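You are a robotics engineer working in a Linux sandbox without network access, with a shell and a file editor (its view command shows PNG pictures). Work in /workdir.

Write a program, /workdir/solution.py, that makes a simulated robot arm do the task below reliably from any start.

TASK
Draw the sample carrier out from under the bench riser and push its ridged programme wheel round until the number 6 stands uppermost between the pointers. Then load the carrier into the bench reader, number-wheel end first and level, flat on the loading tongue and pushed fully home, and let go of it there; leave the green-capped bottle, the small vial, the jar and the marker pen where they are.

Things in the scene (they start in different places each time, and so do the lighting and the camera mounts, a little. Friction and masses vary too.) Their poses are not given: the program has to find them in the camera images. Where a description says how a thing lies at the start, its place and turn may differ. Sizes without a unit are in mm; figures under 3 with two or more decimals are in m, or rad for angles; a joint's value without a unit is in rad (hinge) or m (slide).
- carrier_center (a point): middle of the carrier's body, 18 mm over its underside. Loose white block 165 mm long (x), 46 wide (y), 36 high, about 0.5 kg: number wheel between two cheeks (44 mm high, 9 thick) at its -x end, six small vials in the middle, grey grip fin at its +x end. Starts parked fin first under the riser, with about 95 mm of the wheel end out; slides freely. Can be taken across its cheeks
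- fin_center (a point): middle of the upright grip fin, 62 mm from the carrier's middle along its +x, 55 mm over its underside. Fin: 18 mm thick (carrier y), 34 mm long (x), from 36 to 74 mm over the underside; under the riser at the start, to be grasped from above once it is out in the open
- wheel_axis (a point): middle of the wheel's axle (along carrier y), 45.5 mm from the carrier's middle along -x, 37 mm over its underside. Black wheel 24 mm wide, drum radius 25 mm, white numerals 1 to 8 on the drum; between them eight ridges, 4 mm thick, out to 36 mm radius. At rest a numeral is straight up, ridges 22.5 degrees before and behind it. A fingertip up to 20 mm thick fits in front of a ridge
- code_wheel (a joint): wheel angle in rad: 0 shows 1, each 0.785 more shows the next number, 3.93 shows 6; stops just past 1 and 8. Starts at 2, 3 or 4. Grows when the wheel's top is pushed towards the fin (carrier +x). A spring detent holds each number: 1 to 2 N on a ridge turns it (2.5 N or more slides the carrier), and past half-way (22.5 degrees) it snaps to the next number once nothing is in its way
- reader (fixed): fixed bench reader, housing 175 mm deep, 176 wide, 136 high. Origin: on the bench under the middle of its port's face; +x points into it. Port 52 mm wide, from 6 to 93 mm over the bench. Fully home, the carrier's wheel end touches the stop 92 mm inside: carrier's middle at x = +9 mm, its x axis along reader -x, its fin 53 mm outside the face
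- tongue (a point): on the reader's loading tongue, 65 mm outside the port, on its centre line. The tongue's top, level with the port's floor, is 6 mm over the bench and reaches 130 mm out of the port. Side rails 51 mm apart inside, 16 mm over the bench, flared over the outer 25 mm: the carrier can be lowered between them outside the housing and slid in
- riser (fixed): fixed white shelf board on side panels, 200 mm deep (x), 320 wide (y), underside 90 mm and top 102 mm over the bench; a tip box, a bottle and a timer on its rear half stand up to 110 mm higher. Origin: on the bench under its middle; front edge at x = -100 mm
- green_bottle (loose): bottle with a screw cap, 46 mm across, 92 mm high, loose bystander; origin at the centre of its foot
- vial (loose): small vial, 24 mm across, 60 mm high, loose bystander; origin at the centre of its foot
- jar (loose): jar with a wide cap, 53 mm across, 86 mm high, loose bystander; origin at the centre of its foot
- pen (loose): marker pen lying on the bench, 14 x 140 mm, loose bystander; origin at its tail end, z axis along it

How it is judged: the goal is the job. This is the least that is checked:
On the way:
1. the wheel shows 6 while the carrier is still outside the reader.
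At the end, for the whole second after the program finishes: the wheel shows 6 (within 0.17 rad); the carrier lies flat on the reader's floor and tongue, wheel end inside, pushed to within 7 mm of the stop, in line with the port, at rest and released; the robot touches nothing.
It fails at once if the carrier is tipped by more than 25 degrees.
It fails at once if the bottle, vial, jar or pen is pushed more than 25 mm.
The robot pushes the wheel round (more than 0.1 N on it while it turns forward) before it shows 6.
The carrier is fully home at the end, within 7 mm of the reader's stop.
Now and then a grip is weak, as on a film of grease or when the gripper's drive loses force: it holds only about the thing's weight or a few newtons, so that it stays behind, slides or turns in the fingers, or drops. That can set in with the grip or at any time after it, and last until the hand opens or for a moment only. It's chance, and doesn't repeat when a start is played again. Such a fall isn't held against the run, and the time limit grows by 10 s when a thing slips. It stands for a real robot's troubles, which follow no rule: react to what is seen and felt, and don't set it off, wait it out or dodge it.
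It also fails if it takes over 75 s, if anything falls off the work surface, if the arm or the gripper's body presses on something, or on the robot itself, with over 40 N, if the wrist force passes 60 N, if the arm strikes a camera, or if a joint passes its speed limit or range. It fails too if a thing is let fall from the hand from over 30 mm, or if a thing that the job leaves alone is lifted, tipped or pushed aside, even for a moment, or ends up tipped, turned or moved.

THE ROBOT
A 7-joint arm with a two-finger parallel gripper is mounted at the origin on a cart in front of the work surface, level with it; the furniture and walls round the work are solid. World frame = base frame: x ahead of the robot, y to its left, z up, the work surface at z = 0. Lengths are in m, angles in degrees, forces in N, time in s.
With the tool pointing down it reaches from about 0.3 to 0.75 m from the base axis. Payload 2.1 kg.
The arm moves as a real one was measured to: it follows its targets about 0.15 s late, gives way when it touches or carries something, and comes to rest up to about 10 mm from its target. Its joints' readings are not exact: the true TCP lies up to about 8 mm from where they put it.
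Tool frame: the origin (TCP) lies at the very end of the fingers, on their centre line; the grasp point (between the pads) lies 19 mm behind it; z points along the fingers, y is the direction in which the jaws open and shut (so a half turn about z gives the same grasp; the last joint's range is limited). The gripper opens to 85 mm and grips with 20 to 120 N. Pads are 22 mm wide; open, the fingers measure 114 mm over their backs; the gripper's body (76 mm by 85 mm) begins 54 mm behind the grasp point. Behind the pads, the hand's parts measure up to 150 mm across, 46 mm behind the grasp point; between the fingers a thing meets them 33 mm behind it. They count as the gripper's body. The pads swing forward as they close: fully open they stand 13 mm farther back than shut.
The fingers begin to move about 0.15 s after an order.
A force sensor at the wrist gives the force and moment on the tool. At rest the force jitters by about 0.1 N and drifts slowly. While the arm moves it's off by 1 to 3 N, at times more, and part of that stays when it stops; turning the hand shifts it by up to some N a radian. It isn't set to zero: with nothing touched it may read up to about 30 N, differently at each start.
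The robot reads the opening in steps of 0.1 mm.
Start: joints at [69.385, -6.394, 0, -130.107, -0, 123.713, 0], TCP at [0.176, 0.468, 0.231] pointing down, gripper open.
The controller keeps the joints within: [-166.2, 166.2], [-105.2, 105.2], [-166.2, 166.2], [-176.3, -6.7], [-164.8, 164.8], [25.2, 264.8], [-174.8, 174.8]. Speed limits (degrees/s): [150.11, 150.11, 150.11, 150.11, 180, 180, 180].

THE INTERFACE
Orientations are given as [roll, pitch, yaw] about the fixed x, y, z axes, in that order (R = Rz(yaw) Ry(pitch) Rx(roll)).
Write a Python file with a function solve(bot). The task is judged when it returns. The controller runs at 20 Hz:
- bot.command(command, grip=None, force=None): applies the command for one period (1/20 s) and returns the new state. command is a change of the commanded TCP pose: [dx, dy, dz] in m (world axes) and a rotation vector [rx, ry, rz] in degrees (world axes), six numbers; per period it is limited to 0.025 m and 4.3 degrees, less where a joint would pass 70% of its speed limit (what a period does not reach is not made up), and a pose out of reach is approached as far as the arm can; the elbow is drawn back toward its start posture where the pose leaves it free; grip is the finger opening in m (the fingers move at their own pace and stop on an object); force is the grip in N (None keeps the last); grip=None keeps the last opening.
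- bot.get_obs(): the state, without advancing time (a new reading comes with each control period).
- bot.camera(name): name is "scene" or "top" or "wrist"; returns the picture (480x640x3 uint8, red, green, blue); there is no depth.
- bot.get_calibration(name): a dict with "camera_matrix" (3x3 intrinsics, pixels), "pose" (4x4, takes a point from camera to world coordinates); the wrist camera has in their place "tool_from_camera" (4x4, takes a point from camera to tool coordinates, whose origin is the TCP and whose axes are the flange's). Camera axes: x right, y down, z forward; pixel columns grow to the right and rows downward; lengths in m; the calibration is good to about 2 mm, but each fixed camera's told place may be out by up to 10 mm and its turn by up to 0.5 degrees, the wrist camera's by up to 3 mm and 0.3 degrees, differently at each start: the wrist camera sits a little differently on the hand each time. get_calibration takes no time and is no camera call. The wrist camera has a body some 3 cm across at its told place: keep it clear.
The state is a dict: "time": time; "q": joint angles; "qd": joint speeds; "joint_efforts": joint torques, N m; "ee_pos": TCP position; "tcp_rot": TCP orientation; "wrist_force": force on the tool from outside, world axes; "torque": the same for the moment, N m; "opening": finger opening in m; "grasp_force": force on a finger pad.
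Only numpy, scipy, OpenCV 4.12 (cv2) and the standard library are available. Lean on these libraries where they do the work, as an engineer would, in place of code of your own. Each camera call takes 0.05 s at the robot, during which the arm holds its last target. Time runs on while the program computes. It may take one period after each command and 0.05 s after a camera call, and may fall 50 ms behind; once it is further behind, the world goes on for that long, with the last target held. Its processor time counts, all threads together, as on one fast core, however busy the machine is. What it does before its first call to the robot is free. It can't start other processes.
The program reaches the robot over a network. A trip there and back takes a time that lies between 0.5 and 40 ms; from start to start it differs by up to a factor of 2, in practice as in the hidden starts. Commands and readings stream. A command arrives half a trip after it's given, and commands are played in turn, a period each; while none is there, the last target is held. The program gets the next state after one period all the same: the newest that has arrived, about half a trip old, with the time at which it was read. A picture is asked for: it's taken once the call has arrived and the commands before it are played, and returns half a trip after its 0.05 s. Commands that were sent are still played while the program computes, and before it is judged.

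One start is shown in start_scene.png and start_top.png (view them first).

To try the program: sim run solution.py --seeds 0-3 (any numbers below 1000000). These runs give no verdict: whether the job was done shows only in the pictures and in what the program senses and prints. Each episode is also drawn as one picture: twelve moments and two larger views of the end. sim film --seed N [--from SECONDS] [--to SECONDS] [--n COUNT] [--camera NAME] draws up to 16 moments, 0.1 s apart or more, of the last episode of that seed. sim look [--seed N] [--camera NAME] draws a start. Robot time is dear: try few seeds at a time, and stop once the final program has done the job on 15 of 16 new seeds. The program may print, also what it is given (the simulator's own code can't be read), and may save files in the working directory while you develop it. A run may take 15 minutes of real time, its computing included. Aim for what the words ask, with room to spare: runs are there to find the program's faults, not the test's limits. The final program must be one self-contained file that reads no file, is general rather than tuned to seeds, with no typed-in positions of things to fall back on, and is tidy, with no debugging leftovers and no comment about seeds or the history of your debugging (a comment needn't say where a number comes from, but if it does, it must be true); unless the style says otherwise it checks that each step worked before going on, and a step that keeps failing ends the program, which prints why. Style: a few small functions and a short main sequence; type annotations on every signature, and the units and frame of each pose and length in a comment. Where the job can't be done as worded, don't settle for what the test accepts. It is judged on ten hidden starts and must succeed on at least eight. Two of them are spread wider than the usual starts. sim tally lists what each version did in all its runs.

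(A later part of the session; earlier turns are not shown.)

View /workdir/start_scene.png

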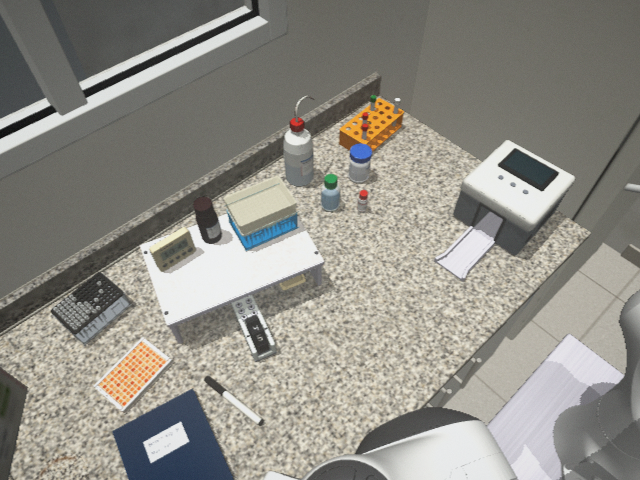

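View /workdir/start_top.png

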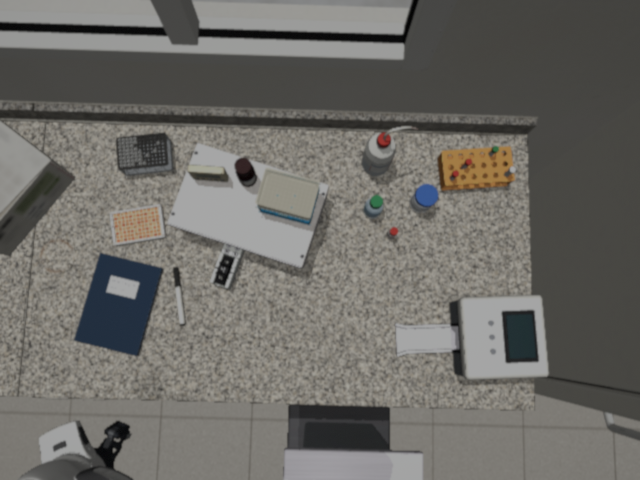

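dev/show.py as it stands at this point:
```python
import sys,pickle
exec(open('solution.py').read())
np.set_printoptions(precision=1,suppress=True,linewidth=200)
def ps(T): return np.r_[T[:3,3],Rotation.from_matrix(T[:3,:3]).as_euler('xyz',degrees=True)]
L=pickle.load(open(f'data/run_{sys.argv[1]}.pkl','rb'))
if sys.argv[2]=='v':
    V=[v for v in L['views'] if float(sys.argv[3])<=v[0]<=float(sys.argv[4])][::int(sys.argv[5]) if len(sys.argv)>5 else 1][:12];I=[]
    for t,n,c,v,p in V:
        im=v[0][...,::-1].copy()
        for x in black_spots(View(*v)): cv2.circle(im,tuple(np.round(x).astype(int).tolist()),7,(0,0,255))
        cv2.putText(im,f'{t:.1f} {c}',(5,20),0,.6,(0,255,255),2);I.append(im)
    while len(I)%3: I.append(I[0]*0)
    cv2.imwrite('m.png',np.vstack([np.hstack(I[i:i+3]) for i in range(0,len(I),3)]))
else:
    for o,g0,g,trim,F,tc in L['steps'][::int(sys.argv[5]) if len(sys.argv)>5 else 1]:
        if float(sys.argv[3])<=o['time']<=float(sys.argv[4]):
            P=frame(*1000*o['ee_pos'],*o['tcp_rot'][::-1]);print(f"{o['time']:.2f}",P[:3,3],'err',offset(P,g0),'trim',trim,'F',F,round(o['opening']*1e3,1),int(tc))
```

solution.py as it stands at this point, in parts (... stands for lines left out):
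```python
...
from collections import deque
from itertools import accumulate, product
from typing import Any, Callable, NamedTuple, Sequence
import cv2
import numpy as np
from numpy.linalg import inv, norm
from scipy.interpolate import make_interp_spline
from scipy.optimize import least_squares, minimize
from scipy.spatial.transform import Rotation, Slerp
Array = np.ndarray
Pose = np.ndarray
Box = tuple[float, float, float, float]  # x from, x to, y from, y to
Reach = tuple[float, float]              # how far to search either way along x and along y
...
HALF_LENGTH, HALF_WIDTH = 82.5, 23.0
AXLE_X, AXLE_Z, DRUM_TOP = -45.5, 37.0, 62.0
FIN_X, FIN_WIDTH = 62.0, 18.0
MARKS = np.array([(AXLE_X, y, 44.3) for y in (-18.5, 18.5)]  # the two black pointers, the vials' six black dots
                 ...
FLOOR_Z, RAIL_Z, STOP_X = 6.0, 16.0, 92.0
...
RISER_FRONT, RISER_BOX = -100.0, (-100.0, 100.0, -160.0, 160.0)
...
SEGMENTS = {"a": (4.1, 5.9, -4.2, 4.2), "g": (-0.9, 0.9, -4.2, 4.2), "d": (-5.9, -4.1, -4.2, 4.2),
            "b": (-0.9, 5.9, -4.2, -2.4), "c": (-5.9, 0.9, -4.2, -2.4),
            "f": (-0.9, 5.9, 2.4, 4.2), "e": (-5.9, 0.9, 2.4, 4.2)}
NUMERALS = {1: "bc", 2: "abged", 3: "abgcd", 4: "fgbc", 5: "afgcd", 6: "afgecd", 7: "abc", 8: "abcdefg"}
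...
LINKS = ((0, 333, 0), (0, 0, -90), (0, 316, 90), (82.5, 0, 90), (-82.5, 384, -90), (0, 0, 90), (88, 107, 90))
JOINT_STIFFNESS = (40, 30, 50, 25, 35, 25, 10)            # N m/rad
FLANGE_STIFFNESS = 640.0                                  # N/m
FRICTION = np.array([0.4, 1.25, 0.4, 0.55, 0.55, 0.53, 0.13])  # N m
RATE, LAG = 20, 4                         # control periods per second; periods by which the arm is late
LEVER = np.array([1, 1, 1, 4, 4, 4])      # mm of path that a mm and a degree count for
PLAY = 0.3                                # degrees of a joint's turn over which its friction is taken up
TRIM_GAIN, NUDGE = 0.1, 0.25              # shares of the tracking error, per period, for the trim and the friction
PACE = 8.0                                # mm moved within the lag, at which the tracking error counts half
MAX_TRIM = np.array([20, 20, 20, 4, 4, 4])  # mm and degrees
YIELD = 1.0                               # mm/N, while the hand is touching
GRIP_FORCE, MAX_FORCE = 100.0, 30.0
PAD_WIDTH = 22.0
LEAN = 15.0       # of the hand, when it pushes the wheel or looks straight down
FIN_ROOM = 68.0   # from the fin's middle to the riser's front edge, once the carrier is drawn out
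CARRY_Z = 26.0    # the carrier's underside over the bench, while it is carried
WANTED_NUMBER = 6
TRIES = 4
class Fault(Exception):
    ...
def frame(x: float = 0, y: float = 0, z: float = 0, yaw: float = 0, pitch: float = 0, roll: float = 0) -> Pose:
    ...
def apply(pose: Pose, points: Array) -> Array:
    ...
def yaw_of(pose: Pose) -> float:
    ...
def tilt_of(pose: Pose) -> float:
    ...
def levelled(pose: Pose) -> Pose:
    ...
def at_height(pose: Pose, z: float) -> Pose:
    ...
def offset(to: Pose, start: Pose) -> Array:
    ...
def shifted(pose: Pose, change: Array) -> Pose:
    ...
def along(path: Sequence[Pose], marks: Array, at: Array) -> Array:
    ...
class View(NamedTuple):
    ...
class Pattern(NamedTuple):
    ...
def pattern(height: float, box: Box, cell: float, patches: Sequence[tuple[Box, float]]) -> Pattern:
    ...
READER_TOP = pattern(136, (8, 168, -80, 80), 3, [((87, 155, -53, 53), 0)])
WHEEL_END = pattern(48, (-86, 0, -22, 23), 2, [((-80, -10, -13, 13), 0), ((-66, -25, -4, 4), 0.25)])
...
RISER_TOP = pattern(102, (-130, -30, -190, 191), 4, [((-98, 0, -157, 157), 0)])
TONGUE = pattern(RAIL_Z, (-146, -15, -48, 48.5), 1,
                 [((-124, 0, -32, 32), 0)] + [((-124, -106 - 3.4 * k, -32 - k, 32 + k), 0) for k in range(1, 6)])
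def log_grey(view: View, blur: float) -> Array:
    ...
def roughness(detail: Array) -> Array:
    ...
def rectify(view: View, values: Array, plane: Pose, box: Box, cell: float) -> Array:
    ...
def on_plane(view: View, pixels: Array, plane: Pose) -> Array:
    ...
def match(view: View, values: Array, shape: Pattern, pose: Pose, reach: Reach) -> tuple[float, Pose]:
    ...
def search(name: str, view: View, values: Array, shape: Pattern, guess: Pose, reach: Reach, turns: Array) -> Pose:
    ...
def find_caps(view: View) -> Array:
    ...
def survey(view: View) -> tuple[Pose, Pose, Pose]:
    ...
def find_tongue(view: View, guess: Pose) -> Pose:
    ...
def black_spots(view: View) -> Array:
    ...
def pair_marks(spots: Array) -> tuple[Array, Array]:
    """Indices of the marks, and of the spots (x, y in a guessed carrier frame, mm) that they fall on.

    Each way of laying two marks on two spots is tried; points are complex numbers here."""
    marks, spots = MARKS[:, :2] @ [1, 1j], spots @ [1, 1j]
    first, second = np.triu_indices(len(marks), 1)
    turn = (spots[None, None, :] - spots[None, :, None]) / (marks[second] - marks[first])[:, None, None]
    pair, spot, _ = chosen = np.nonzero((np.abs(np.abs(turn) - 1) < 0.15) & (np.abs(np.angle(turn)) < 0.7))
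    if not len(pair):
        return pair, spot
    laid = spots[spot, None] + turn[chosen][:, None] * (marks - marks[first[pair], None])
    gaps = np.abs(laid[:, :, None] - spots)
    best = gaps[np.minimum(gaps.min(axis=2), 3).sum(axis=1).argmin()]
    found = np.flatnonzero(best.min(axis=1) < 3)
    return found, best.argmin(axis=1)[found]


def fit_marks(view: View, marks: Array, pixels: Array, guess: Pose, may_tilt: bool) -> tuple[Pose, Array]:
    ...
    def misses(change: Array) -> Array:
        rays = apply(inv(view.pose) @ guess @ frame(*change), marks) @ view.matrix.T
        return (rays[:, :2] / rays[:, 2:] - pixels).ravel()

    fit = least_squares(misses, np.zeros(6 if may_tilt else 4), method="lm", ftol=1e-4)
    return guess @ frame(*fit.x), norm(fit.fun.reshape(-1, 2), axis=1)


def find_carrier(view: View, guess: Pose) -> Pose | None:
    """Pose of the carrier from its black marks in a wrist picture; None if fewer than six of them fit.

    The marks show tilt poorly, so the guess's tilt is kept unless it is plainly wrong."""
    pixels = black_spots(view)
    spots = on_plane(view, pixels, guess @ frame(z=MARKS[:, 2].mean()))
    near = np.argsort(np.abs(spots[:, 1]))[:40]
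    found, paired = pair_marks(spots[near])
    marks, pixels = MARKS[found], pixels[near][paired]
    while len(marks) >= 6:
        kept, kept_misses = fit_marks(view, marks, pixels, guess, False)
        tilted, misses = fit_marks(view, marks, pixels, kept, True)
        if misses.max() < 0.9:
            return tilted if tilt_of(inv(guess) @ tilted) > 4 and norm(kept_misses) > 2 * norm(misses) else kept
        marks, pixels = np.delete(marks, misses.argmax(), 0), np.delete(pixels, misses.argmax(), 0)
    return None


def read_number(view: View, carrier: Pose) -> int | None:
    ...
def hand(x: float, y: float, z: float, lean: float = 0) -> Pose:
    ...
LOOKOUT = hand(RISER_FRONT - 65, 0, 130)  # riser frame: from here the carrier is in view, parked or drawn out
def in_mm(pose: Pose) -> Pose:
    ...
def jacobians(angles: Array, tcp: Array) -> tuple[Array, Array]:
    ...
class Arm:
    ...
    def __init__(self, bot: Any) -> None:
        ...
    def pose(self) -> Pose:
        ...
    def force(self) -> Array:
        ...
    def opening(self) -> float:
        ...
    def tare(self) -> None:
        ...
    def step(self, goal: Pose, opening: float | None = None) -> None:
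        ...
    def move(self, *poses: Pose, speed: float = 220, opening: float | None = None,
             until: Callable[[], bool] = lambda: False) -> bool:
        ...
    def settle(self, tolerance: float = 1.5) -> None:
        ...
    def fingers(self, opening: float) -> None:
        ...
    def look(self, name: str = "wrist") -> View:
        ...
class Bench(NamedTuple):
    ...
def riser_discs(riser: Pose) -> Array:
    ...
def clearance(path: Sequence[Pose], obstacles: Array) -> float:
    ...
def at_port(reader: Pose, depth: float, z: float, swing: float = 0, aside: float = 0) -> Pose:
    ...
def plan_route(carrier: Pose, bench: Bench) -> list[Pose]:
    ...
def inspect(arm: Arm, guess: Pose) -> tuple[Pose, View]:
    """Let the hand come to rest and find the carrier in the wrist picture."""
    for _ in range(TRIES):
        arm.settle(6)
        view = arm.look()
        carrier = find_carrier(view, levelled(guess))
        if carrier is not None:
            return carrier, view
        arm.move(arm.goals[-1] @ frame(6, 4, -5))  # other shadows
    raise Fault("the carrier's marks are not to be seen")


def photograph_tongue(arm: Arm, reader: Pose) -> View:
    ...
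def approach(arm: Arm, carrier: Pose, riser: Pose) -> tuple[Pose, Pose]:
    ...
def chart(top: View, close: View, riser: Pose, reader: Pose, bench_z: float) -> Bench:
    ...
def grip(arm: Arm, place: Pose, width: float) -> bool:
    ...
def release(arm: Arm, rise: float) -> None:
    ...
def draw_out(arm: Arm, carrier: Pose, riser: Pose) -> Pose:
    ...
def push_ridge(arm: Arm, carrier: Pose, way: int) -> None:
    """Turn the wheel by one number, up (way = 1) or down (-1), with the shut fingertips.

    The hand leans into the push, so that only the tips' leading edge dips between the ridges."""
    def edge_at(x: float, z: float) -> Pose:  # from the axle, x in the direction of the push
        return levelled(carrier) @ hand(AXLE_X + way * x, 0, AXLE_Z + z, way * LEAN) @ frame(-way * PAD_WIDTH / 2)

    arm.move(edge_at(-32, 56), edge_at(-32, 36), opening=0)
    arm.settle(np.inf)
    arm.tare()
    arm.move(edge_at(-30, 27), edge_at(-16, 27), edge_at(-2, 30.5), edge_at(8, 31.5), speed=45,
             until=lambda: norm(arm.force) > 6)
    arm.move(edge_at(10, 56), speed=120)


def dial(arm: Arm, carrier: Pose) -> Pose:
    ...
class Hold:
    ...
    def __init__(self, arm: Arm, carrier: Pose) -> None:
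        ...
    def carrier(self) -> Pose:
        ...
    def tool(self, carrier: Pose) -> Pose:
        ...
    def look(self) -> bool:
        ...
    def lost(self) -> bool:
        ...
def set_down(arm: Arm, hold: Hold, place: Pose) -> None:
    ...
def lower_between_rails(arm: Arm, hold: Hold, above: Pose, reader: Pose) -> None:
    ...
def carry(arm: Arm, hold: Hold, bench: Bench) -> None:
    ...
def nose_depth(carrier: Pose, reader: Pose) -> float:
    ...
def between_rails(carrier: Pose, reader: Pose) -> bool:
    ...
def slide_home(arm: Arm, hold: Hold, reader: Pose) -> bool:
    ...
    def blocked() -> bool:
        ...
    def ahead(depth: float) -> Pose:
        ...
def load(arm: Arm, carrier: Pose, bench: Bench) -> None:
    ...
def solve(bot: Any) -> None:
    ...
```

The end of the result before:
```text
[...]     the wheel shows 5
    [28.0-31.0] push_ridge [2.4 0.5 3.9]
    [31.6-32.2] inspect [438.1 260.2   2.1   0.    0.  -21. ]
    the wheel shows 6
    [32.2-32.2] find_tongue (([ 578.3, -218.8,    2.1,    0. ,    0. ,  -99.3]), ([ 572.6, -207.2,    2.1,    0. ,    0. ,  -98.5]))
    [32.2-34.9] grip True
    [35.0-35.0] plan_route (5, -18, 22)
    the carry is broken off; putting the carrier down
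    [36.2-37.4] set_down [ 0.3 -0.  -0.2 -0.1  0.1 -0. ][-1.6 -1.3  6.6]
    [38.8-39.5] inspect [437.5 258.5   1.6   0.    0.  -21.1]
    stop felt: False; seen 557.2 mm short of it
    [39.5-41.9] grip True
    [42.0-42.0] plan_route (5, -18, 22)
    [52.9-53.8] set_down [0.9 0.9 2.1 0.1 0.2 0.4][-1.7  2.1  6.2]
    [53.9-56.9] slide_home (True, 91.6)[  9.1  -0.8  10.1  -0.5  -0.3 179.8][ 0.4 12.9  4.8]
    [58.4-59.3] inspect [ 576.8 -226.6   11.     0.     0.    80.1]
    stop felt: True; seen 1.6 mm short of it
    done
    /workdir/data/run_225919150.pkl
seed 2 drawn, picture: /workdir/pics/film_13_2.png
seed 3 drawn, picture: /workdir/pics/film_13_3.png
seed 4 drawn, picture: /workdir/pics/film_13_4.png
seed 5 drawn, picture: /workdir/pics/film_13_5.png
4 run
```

```bash
cd /workdir; cat > dev/hold.py <<'E'
import sys,pickle
exec(open('solution.py').read())
np.set_printoptions(precision=1,suppress=True,linewidth=200)
def ps(T): return np.r_[T[:3,3],Rotation.from_matrix(T[:3,:3]).as_euler('xyz',degrees=True)]
L=pickle.load(open(f'data/run_{sys.argv[1]}.pkl','rb'))
ev=[e for e in L['ev'] if e[0]=='find_carrier'];V=[v for v in L['views'] if v[2] in('look','inspect')]
for e,v in zip(ev,V):
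    if v[2]=='look' and float(sys.argv[2])<v[0]<float(sys.argv[3]): print(round(v[0],2),None if e[3] is None else (ps(frame(roll=180)@inv(v[4])@e[3]@frame(15,0,39)).round(1).tolist()))
E
python3 dev/hold.py 225948551 0 48; echo; python3 dev/hold.py 225919150 0 45; python3 dev/show.py 225948551 s 29.5 32.5 2; echo;  python3 dev/show.py 225919150 s 21 22.8 1; python3 dev/show.py 225948551 v 29 43
```

View /workdir/m.png

```text
30.06 [-50.3, 0.1, -4.5, -0.1, 0.4, -0.3]
30.99 None
31.07 None
31.34 None
31.43 None
32.06 None
32.13 None
36.99 [-51.5, 0.3, -3.6, -0.1, 0.3, -0.6]
37.98 [-51.5, 0.3, -3.6, -0.1, 0.3, -0.6]
38.4 [-46.9, -0.0, -17.1, -0.9, -6.3, -0.3]
38.68 [-46.9, -0.0, -17.4, -1.6, -10.3, -0.3]
40.32 [-47.4, -0.2, -17.2, -1.6, -10.3, -0.1]
44.82 [-50.4, 0.2, -4.2, -0.1, 0.4, -0.4]
45.8 [-50.3, 0.2, -4.4, -0.1, 0.4, -0.3]
46.23 [-50.3, 0.2, -4.5, -0.1, 0.4, -0.3]
46.66 [-50.3, 0.2, -4.4, -0.1, 0.4, -0.3]
47.09 [-50.3, 0.2, -4.6, -0.1, 0.4, -0.3]
47.52 [-50.3, 0.2, -4.0, -0.1, 0.4, -0.4]
47.96 [-50.3, 0.2, -4.2, -0.1, 0.4, -0.3]

34.99 [-50.4, 0.2, -5.5, -0.2, 0.3, -0.2]
35.96 [-50.0, 0.2, -10.8, -0.2, 0.3, -0.2]
36.23 [-50.0, 0.1, -10.8, -0.2, 0.3, -0.2]
37.44 [-50.0, 0.1, -10.9, -0.2, 0.3, -0.1]
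41.98 [-51.2, 0.3, -5.0, -0.4, 0.3, -0.2]
42.95 [-51.1, 0.3, -5.2, -0.4, 0.3, -0.2]
43.37 [-51.1, 0.3, -5.2, -0.4, 0.3, -0.2]
43.78 [-51.1, 0.3, -5.2, -0.4, 0.3, -0.2]
44.2 [-51.1, 0.3, -5.3, -0.4, 0.3, -0.2]
44.62 [-51.1, 0.3, -5.3, -0.4, 0.3, -0.2]
29.52 [505.5 135.1  46.1] err [ 1.3  0.8  0.   0.1 -0.4  0.1] trim [ 1.   2.   2.   0.1 -0.4 -0.4] F [-0.2 -0.1 -0.1] 52.0 1
29.62 [505.3 135.1  46.1] err [ 1.1  0.8  0.   0.  -0.4  0.1] trim [ 0.8  1.8  1.9  0.1 -0.4 -0.4] F [-0.3 -0.2 -0.2] 52.0 1
29.73 [505.3 135.1  46. ] err [ 1.1  0.8  0.   0.  -0.4  0.1] trim [ 0.5  1.6  1.9  0.1 -0.4 -0.4] F [-0.3 -0.  -0.2] 42.4 1
29.82 [505.3 135.1  46.1] err [ 1.1  0.8  0.1  0.  -0.4  0.1] trim [ 0.2  1.5  1.8  0.1 -0.4 -0.4] F [-0.2 -0.1 -0.2] 27.5 1
29.93 [505.3 135.8  46.3] err [ 1.1  1.5  0.3  0.1 -0.4  0.1] trim [-0.   1.6  2.   0.1 -0.4 -0.4] F [-0.3 -1.1 -0.6] 16.6 1
30.11 [505.3 135.8  46.3] err [ 1.1  1.5  0.3  0.1 -0.4  0.1] trim [-0.3  1.2  1.9  0.1 -0.3 -0.4] F [-0.   0.5  0.7] 16.6 0
30.21 [505.3 135.8  46.3] err [ 1.1  1.5  0.3  0.1 -0.4  0.1] trim [-0.5  0.9  1.9  0.1 -0.3 -0.4] F [ 0.9  1.2 -3.1] 17.2 0
30.31 [505.3 135.8  46.3] err [ 1.   1.4 -0.2  0.1 -0.4  0.1] trim [-0.6  0.8  1.8  0.1 -0.2 -0.4] F [ 0.8  0.9 -3.5] 17.3 0
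30.41 [505.  135.8  47.1] err [ 0.6  1.2 -2.9  0.  -0.3  0.1] trim [-0.6  0.7  2.   0.1 -0.2 -0.4] F [ 0.2  0.7 -4.8] 17.3 0
30.51 [504.4 135.6  50.6] err [-0.3  0.7 -5.1  0.  -0.   0. ] trim [-0.6  0.6  2.4  0.1 -0.2 -0.4] F [-0.6  0.5 -5.1] 17.3 0
30.61 [504.5 135.8  57.2] err [-0.4  0.5 -4.9  0.   0.   0. ] trim [-0.6  0.6  3.   0.1 -0.2 -0.4] F [-0.   0.4 -4. ] 17.3 0
30.71 [505.1 136.   65.4] err [-0.1  0.4 -2.4  0.  -0.1  0. ] trim [-0.5  0.6  4.   0.1 -0.2 -0.4] F [-0.9 -0.4 -3.4] 16.9 0
30.81 [504.9 136.   71.1] err [-0.4  0.2 -0.2  0.1 -0.  -0. ] trim [-0.5  0.5  4.7  0.1 -0.2 -0.4] F [ 0.1 -0.2 -3.5] 16.2 0
30.91 [504.6 135.9  72.7] err [-0.7  0.1  0.8  0.1  0.  -0. ] trim [-0.4  0.5  4.7  0.1 -0.2 -0.4] F [ 0.4 -0.1 -3.7] 16.1 0
31.17 [504.5 135.9  72.7] err [-0.8  0.1  0.8  0.1  0.  -0. ] trim [-0.2  0.4  4.6  0.1 -0.2 -0.4] F [0.  0.3 0.7] 16.1 0
31.27 [504.5 135.9  72.7] err [-0.8  0.1  0.8  0.1  0.  -0. ] trim [-0.1  0.4  4.4  0.  -0.2 -0.4] F [0.1 0.3 0.8] 16.1 0
31.52 [504.5 135.9  72.7] err [-0.8  0.1  0.8  0.   0.  -0. ] trim [ 0.1  0.4  4.2  0.  -0.2 -0.4] F [ 0. -0. -0.] 16.1 0
31.62 [504.5 135.9  72.7] err [-0.8  0.1  0.8  0.   0.  -0. ] trim [ 0.2  0.4  4.1  0.  -0.2 -0.4] F [ 0.  -0.1 -0. ] 16.1 0
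31.73 [504.5 135.9  72.7] err [-0.8  0.1  1.2  0.   0.  -0. ] trim [ 0.4  0.4  3.9  0.  -0.2 -0.4] F [-0.6 -0.1  2. ] 16.1 0
31.82 [504.5 135.9  72.6] err [-0.8  0.1  2.1  0.   0.  -0. ] trim [ 0.5  0.3  3.6  0.  -0.2 -0.4] F [-0.9 -0.2  3.3] 16.1 0
31.93 [504.5 135.9  72.5] err [-0.8  0.   3.7  0.   0.  -0. ] trim [ 0.6  0.3  3.1  0.  -0.2 -0.4] F [-1.5 -0.2  5.9] 16.1 0
32.18 [505.  136.   71.5] err [ 0.5  0.1 -1.   0.  -0.1  0. ] trim [ 0.5  0.3  3.7 -0.  -0.2 -0.4] F [-1.5 -0.3  9. ] 16.1 1
32.28 [505.4 136.   71.4] err [ 0.9  0.1 -1.2  0.  -0.2  0. ] trim [ 0.1  0.2  5.7 -0.  -0.2 -0.4] F [-0.9 -0.5  2.3] 16.1 1
32.38 [505.3 136.   71.8] err [ 0.8  0.1 -0.7  0.  -0.2  0. ] trim [-0.3  0.1  6.4 -0.  -0.2 -0.4] F [-0.4 -0.1  2.4] 25.7 1
32.48 [505.4 136.   74.4] err [ 1.   0.2  1.8  0.  -0.2  0. ] trim [-0.6 -0.   6.9 -0.  -0.2 -0.4] F [-0.6 -0.6  2.8] 40.6 1

21.03 [353.9 298.1  94. ] err [-3.3  6.8 -3.9 -0.5  1.   0.7] trim [-0.6  1.   2.8  0.   0.1 -0.2] F [-2.1  1.1  2.1] 0.0 0
21.08 [351.3 297.   89.3] err [-4.6  5.3 -1.2 -0.5  0.8  0.6] trim [-0.6  0.8  2.7  0.   0.1 -0.2] F [-0.7  0.8  0.5] 0.0 0
21.13 [350.5 294.9  84.4] err [-5.4  3.1  0.7 -0.6  0.6  0.3] trim [-0.3  0.5  2.4  0.1  0.  -0.2] F [-0.  -0.5 -0.4] 0.0 0
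21.18 [350.7 293.2  80.5] err [-5.2  1.4  1.1 -0.6  0.5  0.1] trim [ 0.2  0.1  1.9  0.1 -0.1 -0.3] F [ 0.1 -0.6 -0.2] 0.0 0
21.23 [351.6 292.1  78.1] err [-4.3  0.3  0.2 -0.6  0.4 -0.1] trim [ 0.7  0.   1.6  0.2 -0.1 -0.3] F [ 0.4 -0.2 -0.7] 0.0 0
21.28 [352.8 291.6  76.9] err [-3.  -0.2 -1.  -0.6  0.3 -0.2] trim [ 1.2 -0.   1.6  0.2 -0.1 -0.3] F [ 0.4  0.1 -0.4] 0.0 0
21.33 [353.9 291.3  76.5] err [-2.  -0.5 -1.4 -0.5  0.2 -0.3] trim [ 1.5 -0.   1.7  0.3 -0.2 -0.3] F [ 0.7  0.4 -0. ] 0.0 0
21.38 [354.7 291.1  76.5] err [-1.2 -0.7 -1.4 -0.4  0.1 -0.3] trim [ 1.7  0.   1.8  0.4 -0.2 -0.2] F [0.7 0.2 0.5] 0.0 0
21.43 [355.4 291.   76.6] err [-0.5 -0.8 -1.3 -0.4  0.  -0.4] trim [ 1.8  0.1  2.   0.4 -0.2 -0.2] F [ 0.2 -0.2 -0.2] 0.0 0
21.48 [355.9 290.9  76.6] err [-0.  -0.9 -1.3 -0.3 -0.  -0.4] trim [ 1.8  0.2  2.1  0.4 -0.2 -0.2] F [ 0.1 -0.  -0.2] 0.0 0
21.53 [356.1 291.   76.6] err [ 0.2 -0.8 -1.3 -0.2 -0.  -0.4] trim [ 1.8  0.3  2.2  0.5 -0.2 -0.1] F [ 0.   0.1 -0.2] 0.0 0
21.58 [356.2 291.   76.7] err [ 0.3 -0.8 -1.2 -0.2 -0.  -0.4] trim [ 1.8  0.4  2.4  0.5 -0.2 -0.1] F [0.  0.1 0.1] 0.0 0
21.63 [356.3 291.   76.7] err [ 0.4 -0.8 -1.2 -0.2 -0.  -0.4] trim [ 1.8  0.5  2.5  0.5 -0.2 -0. ] F [ 0.1 -0.1  0. ] 0.0 0
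21.68 [356.2 291.1  76.7] err [ 0.4 -0.7 -1.2 -0.1 -0.  -0.3] trim [ 1.7  0.5  2.6  0.5 -0.2  0. ] F [-0.  -0.1  0.1] 0.0 0
21.73 [356.3 291.1  76.8] err [ 0.4 -0.7 -1.1 -0.1 -0.  -0.3] trim [ 1.7  0.6  2.7  0.5 -0.2  0. ] F [0.  0.  0.1] 0.0 0
21.78 [356.3 291.1  76.8] err [ 0.4 -0.7 -0.9 -0.1 -0.  -0.3] trim [ 1.7  0.6  2.8  0.5 -0.2  0.1] F [0.  0.1 0.1] 0.0 0
21.83 [356.4 291.1  76.8] err [ 0.3 -0.6 -0.3 -0.  -0.  -0.3] trim [ 1.7  0.7  2.8  0.5 -0.2  0.1] F [0.3 0.1 0.1] 0.0 0
21.88 [356.6 291.1  76.6] err [ 0.4 -0.6  0.6  0.  -0.  -0.2] trim [ 1.7  0.7  2.7  0.5 -0.2  0.1] F [0.1 0.2 0.3] 0.0 0
21.93 [356.9 291.   76.1] err [ 0.4 -0.6  1.4  0.1 -0.1 -0.2] trim [ 1.7  0.7  2.6  0.5 -0.2  0.1] F [ 0.1 -0.   0.5] 0.0 0
21.98 [357.2 290.8  75. ] err [ 0.3 -0.7  1.9  0.1 -0.1 -0.2] trim [ 1.7  0.8  2.5  0.5 -0.2  0.1] F [ 0.1 -0.1  0.3] 0.0 0
22.03 [357.4 290.2  73.5] err [ 0.2 -1.   2.4  0.1 -0.  -0.1] trim [ 1.7  0.8  2.3  0.5 -0.2  0.1] F [-0.5 -0.3  0.3] 0.0 0
22.08 [358.3 289.6  72.2] err [ 0.6 -1.5  3.2  0.   0.1 -0.1] trim [ 1.7  0.8  2.1  0.5 -0.2  0.1] F [-0.3  0.3 -0.4] 0.0 0
22.13 [360.2 289.   71.3] err [ 0.3 -1.3  2.4  0.1  0.1 -0. ] trim [ 1.7  0.8  2.   0.5 -0.2  0.1] F [-0.4  0.6 -0.3] 0.0 0
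22.18 [362.9 288.3  70.7] err [ 0.7 -1.1  1.8  0.1  0.   0. ] trim [ 1.8  0.8  1.9  0.5 -0.2  0.1] F [0.3 0.2 0.3] 0.0 0
22.23 [366.1 287.5  70.2] err [ 1.3 -0.9  1.3  0.2 -0.1  0.1] trim [ 1.9  0.8  1.9  0.5 -0.2  0.1] F [0.4 0.4 0.2] 0.0 0
22.28 [369.3 286.7  70. ] err [ 1.9 -0.7  1.1  0.3 -0.2  0.1] trim [ 1.9  0.8  1.8  0.5 -0.2  0.1] F [0.1 0.5 0.1] 0.0 0
22.33 [372.1 285.9  69.9] err [ 2.  -0.4  1.   0.4 -0.2  0.2] trim [ 1.9  0.8  1.8  0.5 -0.2  0.1] F [-3.5  0.7  5.2] 0.0 0
22.38 [373.2 285.5  70.8] err [ 1.1 -0.4  0.9  0.   0.2  0.1] trim [ 1.9  0.8  1.8  0.5 -0.2  0.1] F [-2.2  0.2  1.2] 0.0 0
22.43 [375.  284.9  71.6] err [ 2.9 -1.   1.7  0.   0.2  0.1] trim [ 1.8  0.9  1.7  0.5 -0.2  0.1] F [-1.2 -0.2  0.6] 0.0 0
22.48 [376.  284.4  71.9] err [ 3.9 -1.5  2.   0.   0.2  0.2] trim [ 1.7  0.9  1.6  0.5 -0.2  0.1] F [-0.6 -0.4  1.4] 0.0 0
22.53 [376.  284.4  71.9] err [ 3.9 -1.5  1.9  0.1  0.2  0.3] trim [ 1.6  1.   1.6  0.5 -0.2  0.1] F [-1.5 -0.1  0.7] 0.0 0
22.58 [376.2 284.5  72.1] err [ 3.4 -1.1  1.3  0.1  0.2  0.3] trim [ 1.5  1.   1.5  0.5 -0.2  0.1] F [-1.8 -0.8 -0.3] 0.0 0
22.63 [377.  284.8  73. ] err [ 2.5 -0.1  0.1  0.2  0.2  0.3] trim [ 1.5  1.   1.6  0.5 -0.2  0.1] F [-1.9  0.1 -1.2] 0.0 0
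22.68 [378.9 285.1  75.2] err [ 1.9  1.1 -0.8  0.3  0.1  0.3] trim [ 1.5  1.   1.6  0.5 -0.2  0.1] F [-1.8  0.6 -1.4] 0.0 0
22.73 [382.3 284.8  78.8] err [ 2.1  2.1 -0.9  0.4 -0.1  0.3] trim [ 1.5  0.9  1.7  0.5 -0.2  0.1] F [-0.7  0.8 -0.6] 0.0 0
22.78 [386.8 283.9  83.7] err [ 3.2  2.6 -0.2  0.5 -0.4  0.2] trim [ 1.6  0.9  1.7  0.5 -0.2  0.1] F [-0.1  0.3 -0.1] 0.0 0
```

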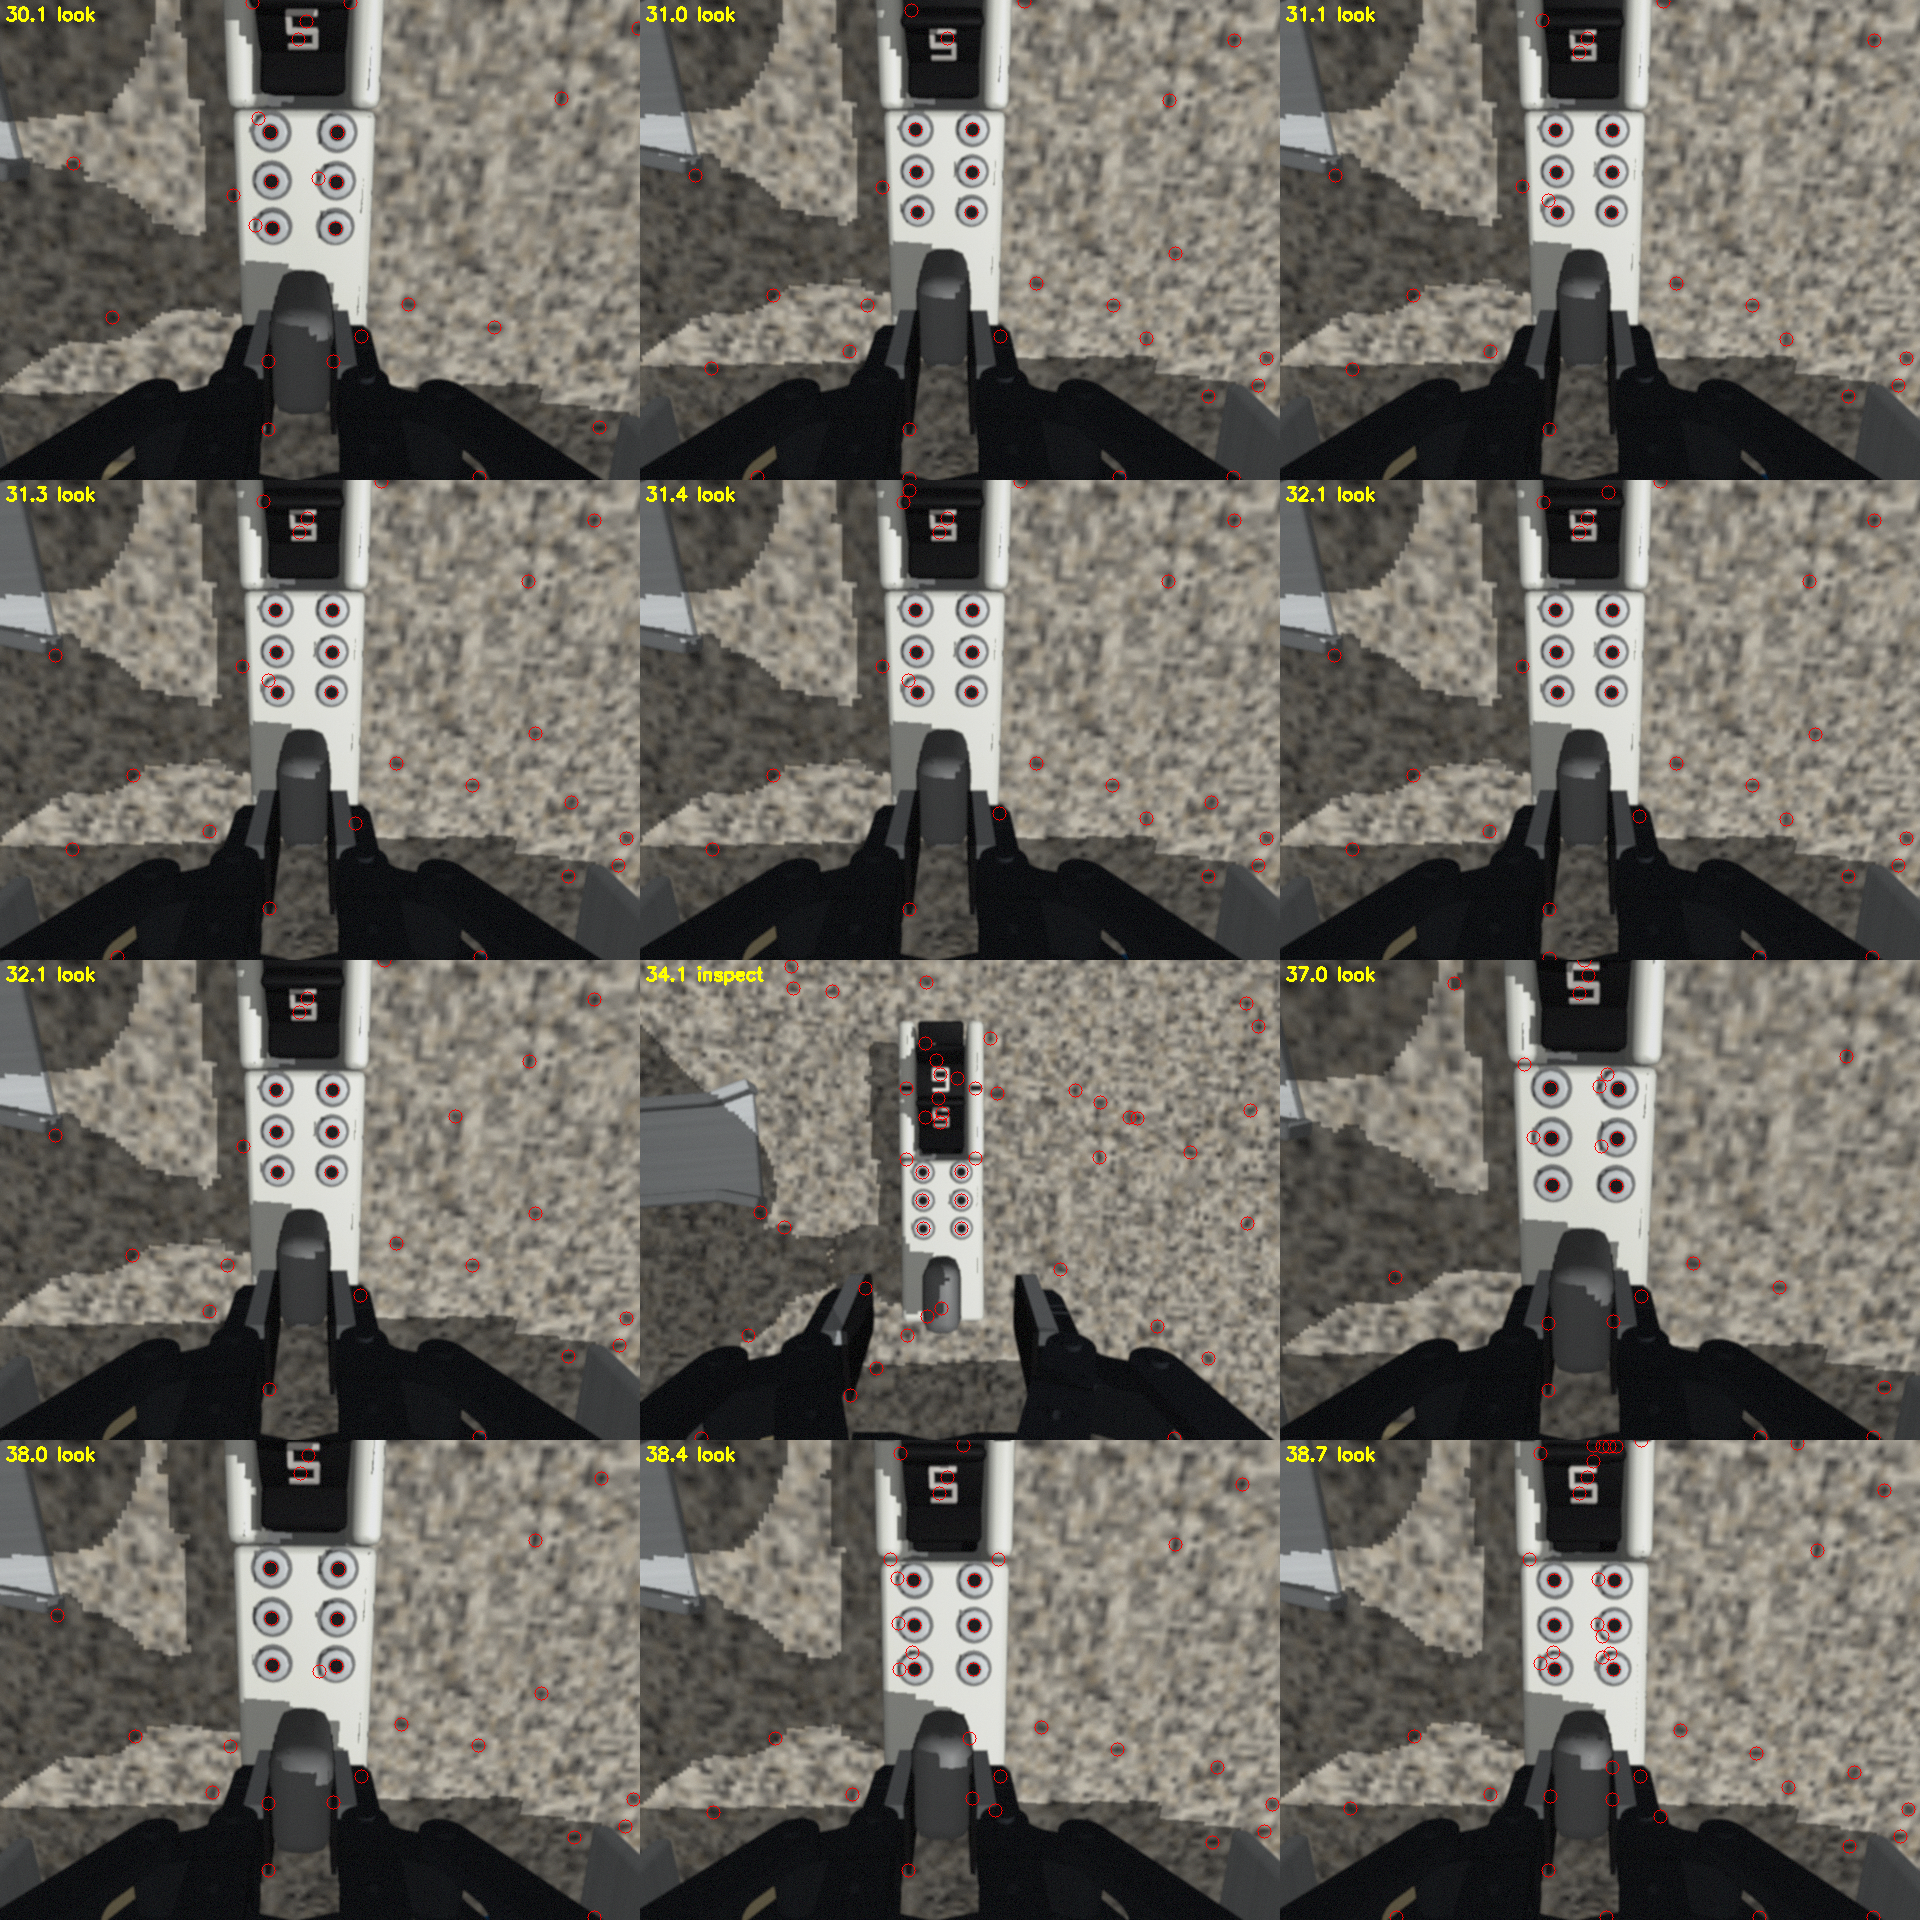

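```bash
cd /workdir; python3 - <<'E'
exec(open('dev/ed.py').read())
rep("norm(arm.force) > 6)","norm(arm.force) > 13)")
rep("- 1) < 0.15)","- 1) < 0.25)")
save()
E
cat > dev/t3.py <<'E'
import sys,pickle
exec(open('solution.py').read())
np.set_printoptions(precision=1,suppress=True,linewidth=200)
def ps(T): return np.r_[T[:3,3],Rotation.from_matrix(T[:3,:3]).as_euler('xyz',degrees=True)]
L=pickle.load(open('data/run_225948551.pkl','rb'))
ev=[e for e in L['ev'] if e[0]=='find_carrier'];V=[v for v in L['views'] if v[2] in('look','inspect')]
for e,v in zip(ev,V):
    if e[3] is None: r=find_carrier(View(*v[3]),e[4][0]);print(None if r is None else ps(r))
I=[]
for f in ('225948551','225896699','225885682','225919150'):
    L=pickle.load(open(f'data/run_{f}.pkl','rb'));ri,ca,re=[e[3] for e in L['ev'] if e[0]=='survey'][0];seen=[e[3] for e in L['ev'] if e[0]=='find_carrier'][0]
    ri=frame(*offset(seen,ca)[:2],4)@ri;v=View(*L['views'][2][3]);im=v.image[...,::-1].copy()
    def pr(P): r=apply(inv(v.pose)@ri,P)@v.matrix.T;return (r[:,:2]/r[:,2:]).round().astype('i4')
    for z in(0,102): cv2.polylines(im,[pr([(-20,-160,z),(-100,-160,z),(-100,160,z),(-20,160,z)])],False,(0,0,255))
    I.append(cv2.resize(im[200:],None,fx=1.5,fy=1.5))
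cv2.imwrite('m.png',np.vstack([np.hstack(I[:2]),np.hstack(I[2:])]))
E
python3 dev/t3.py
```

View /workdir/m.png

```text
[440.1 132.4   2.6   0.    0.    2.9]
[440.3 132.4   2.3   0.1   0.    2.9]
[440.3 132.4   2.2   0.    0.    2.8]
[440.3 132.4   2.2   0.1   0.    2.8]
[440.3 132.3   1.8   0.    0.    2.9]
[440.5 132.4   1.7   0.   -0.    2.8]
```

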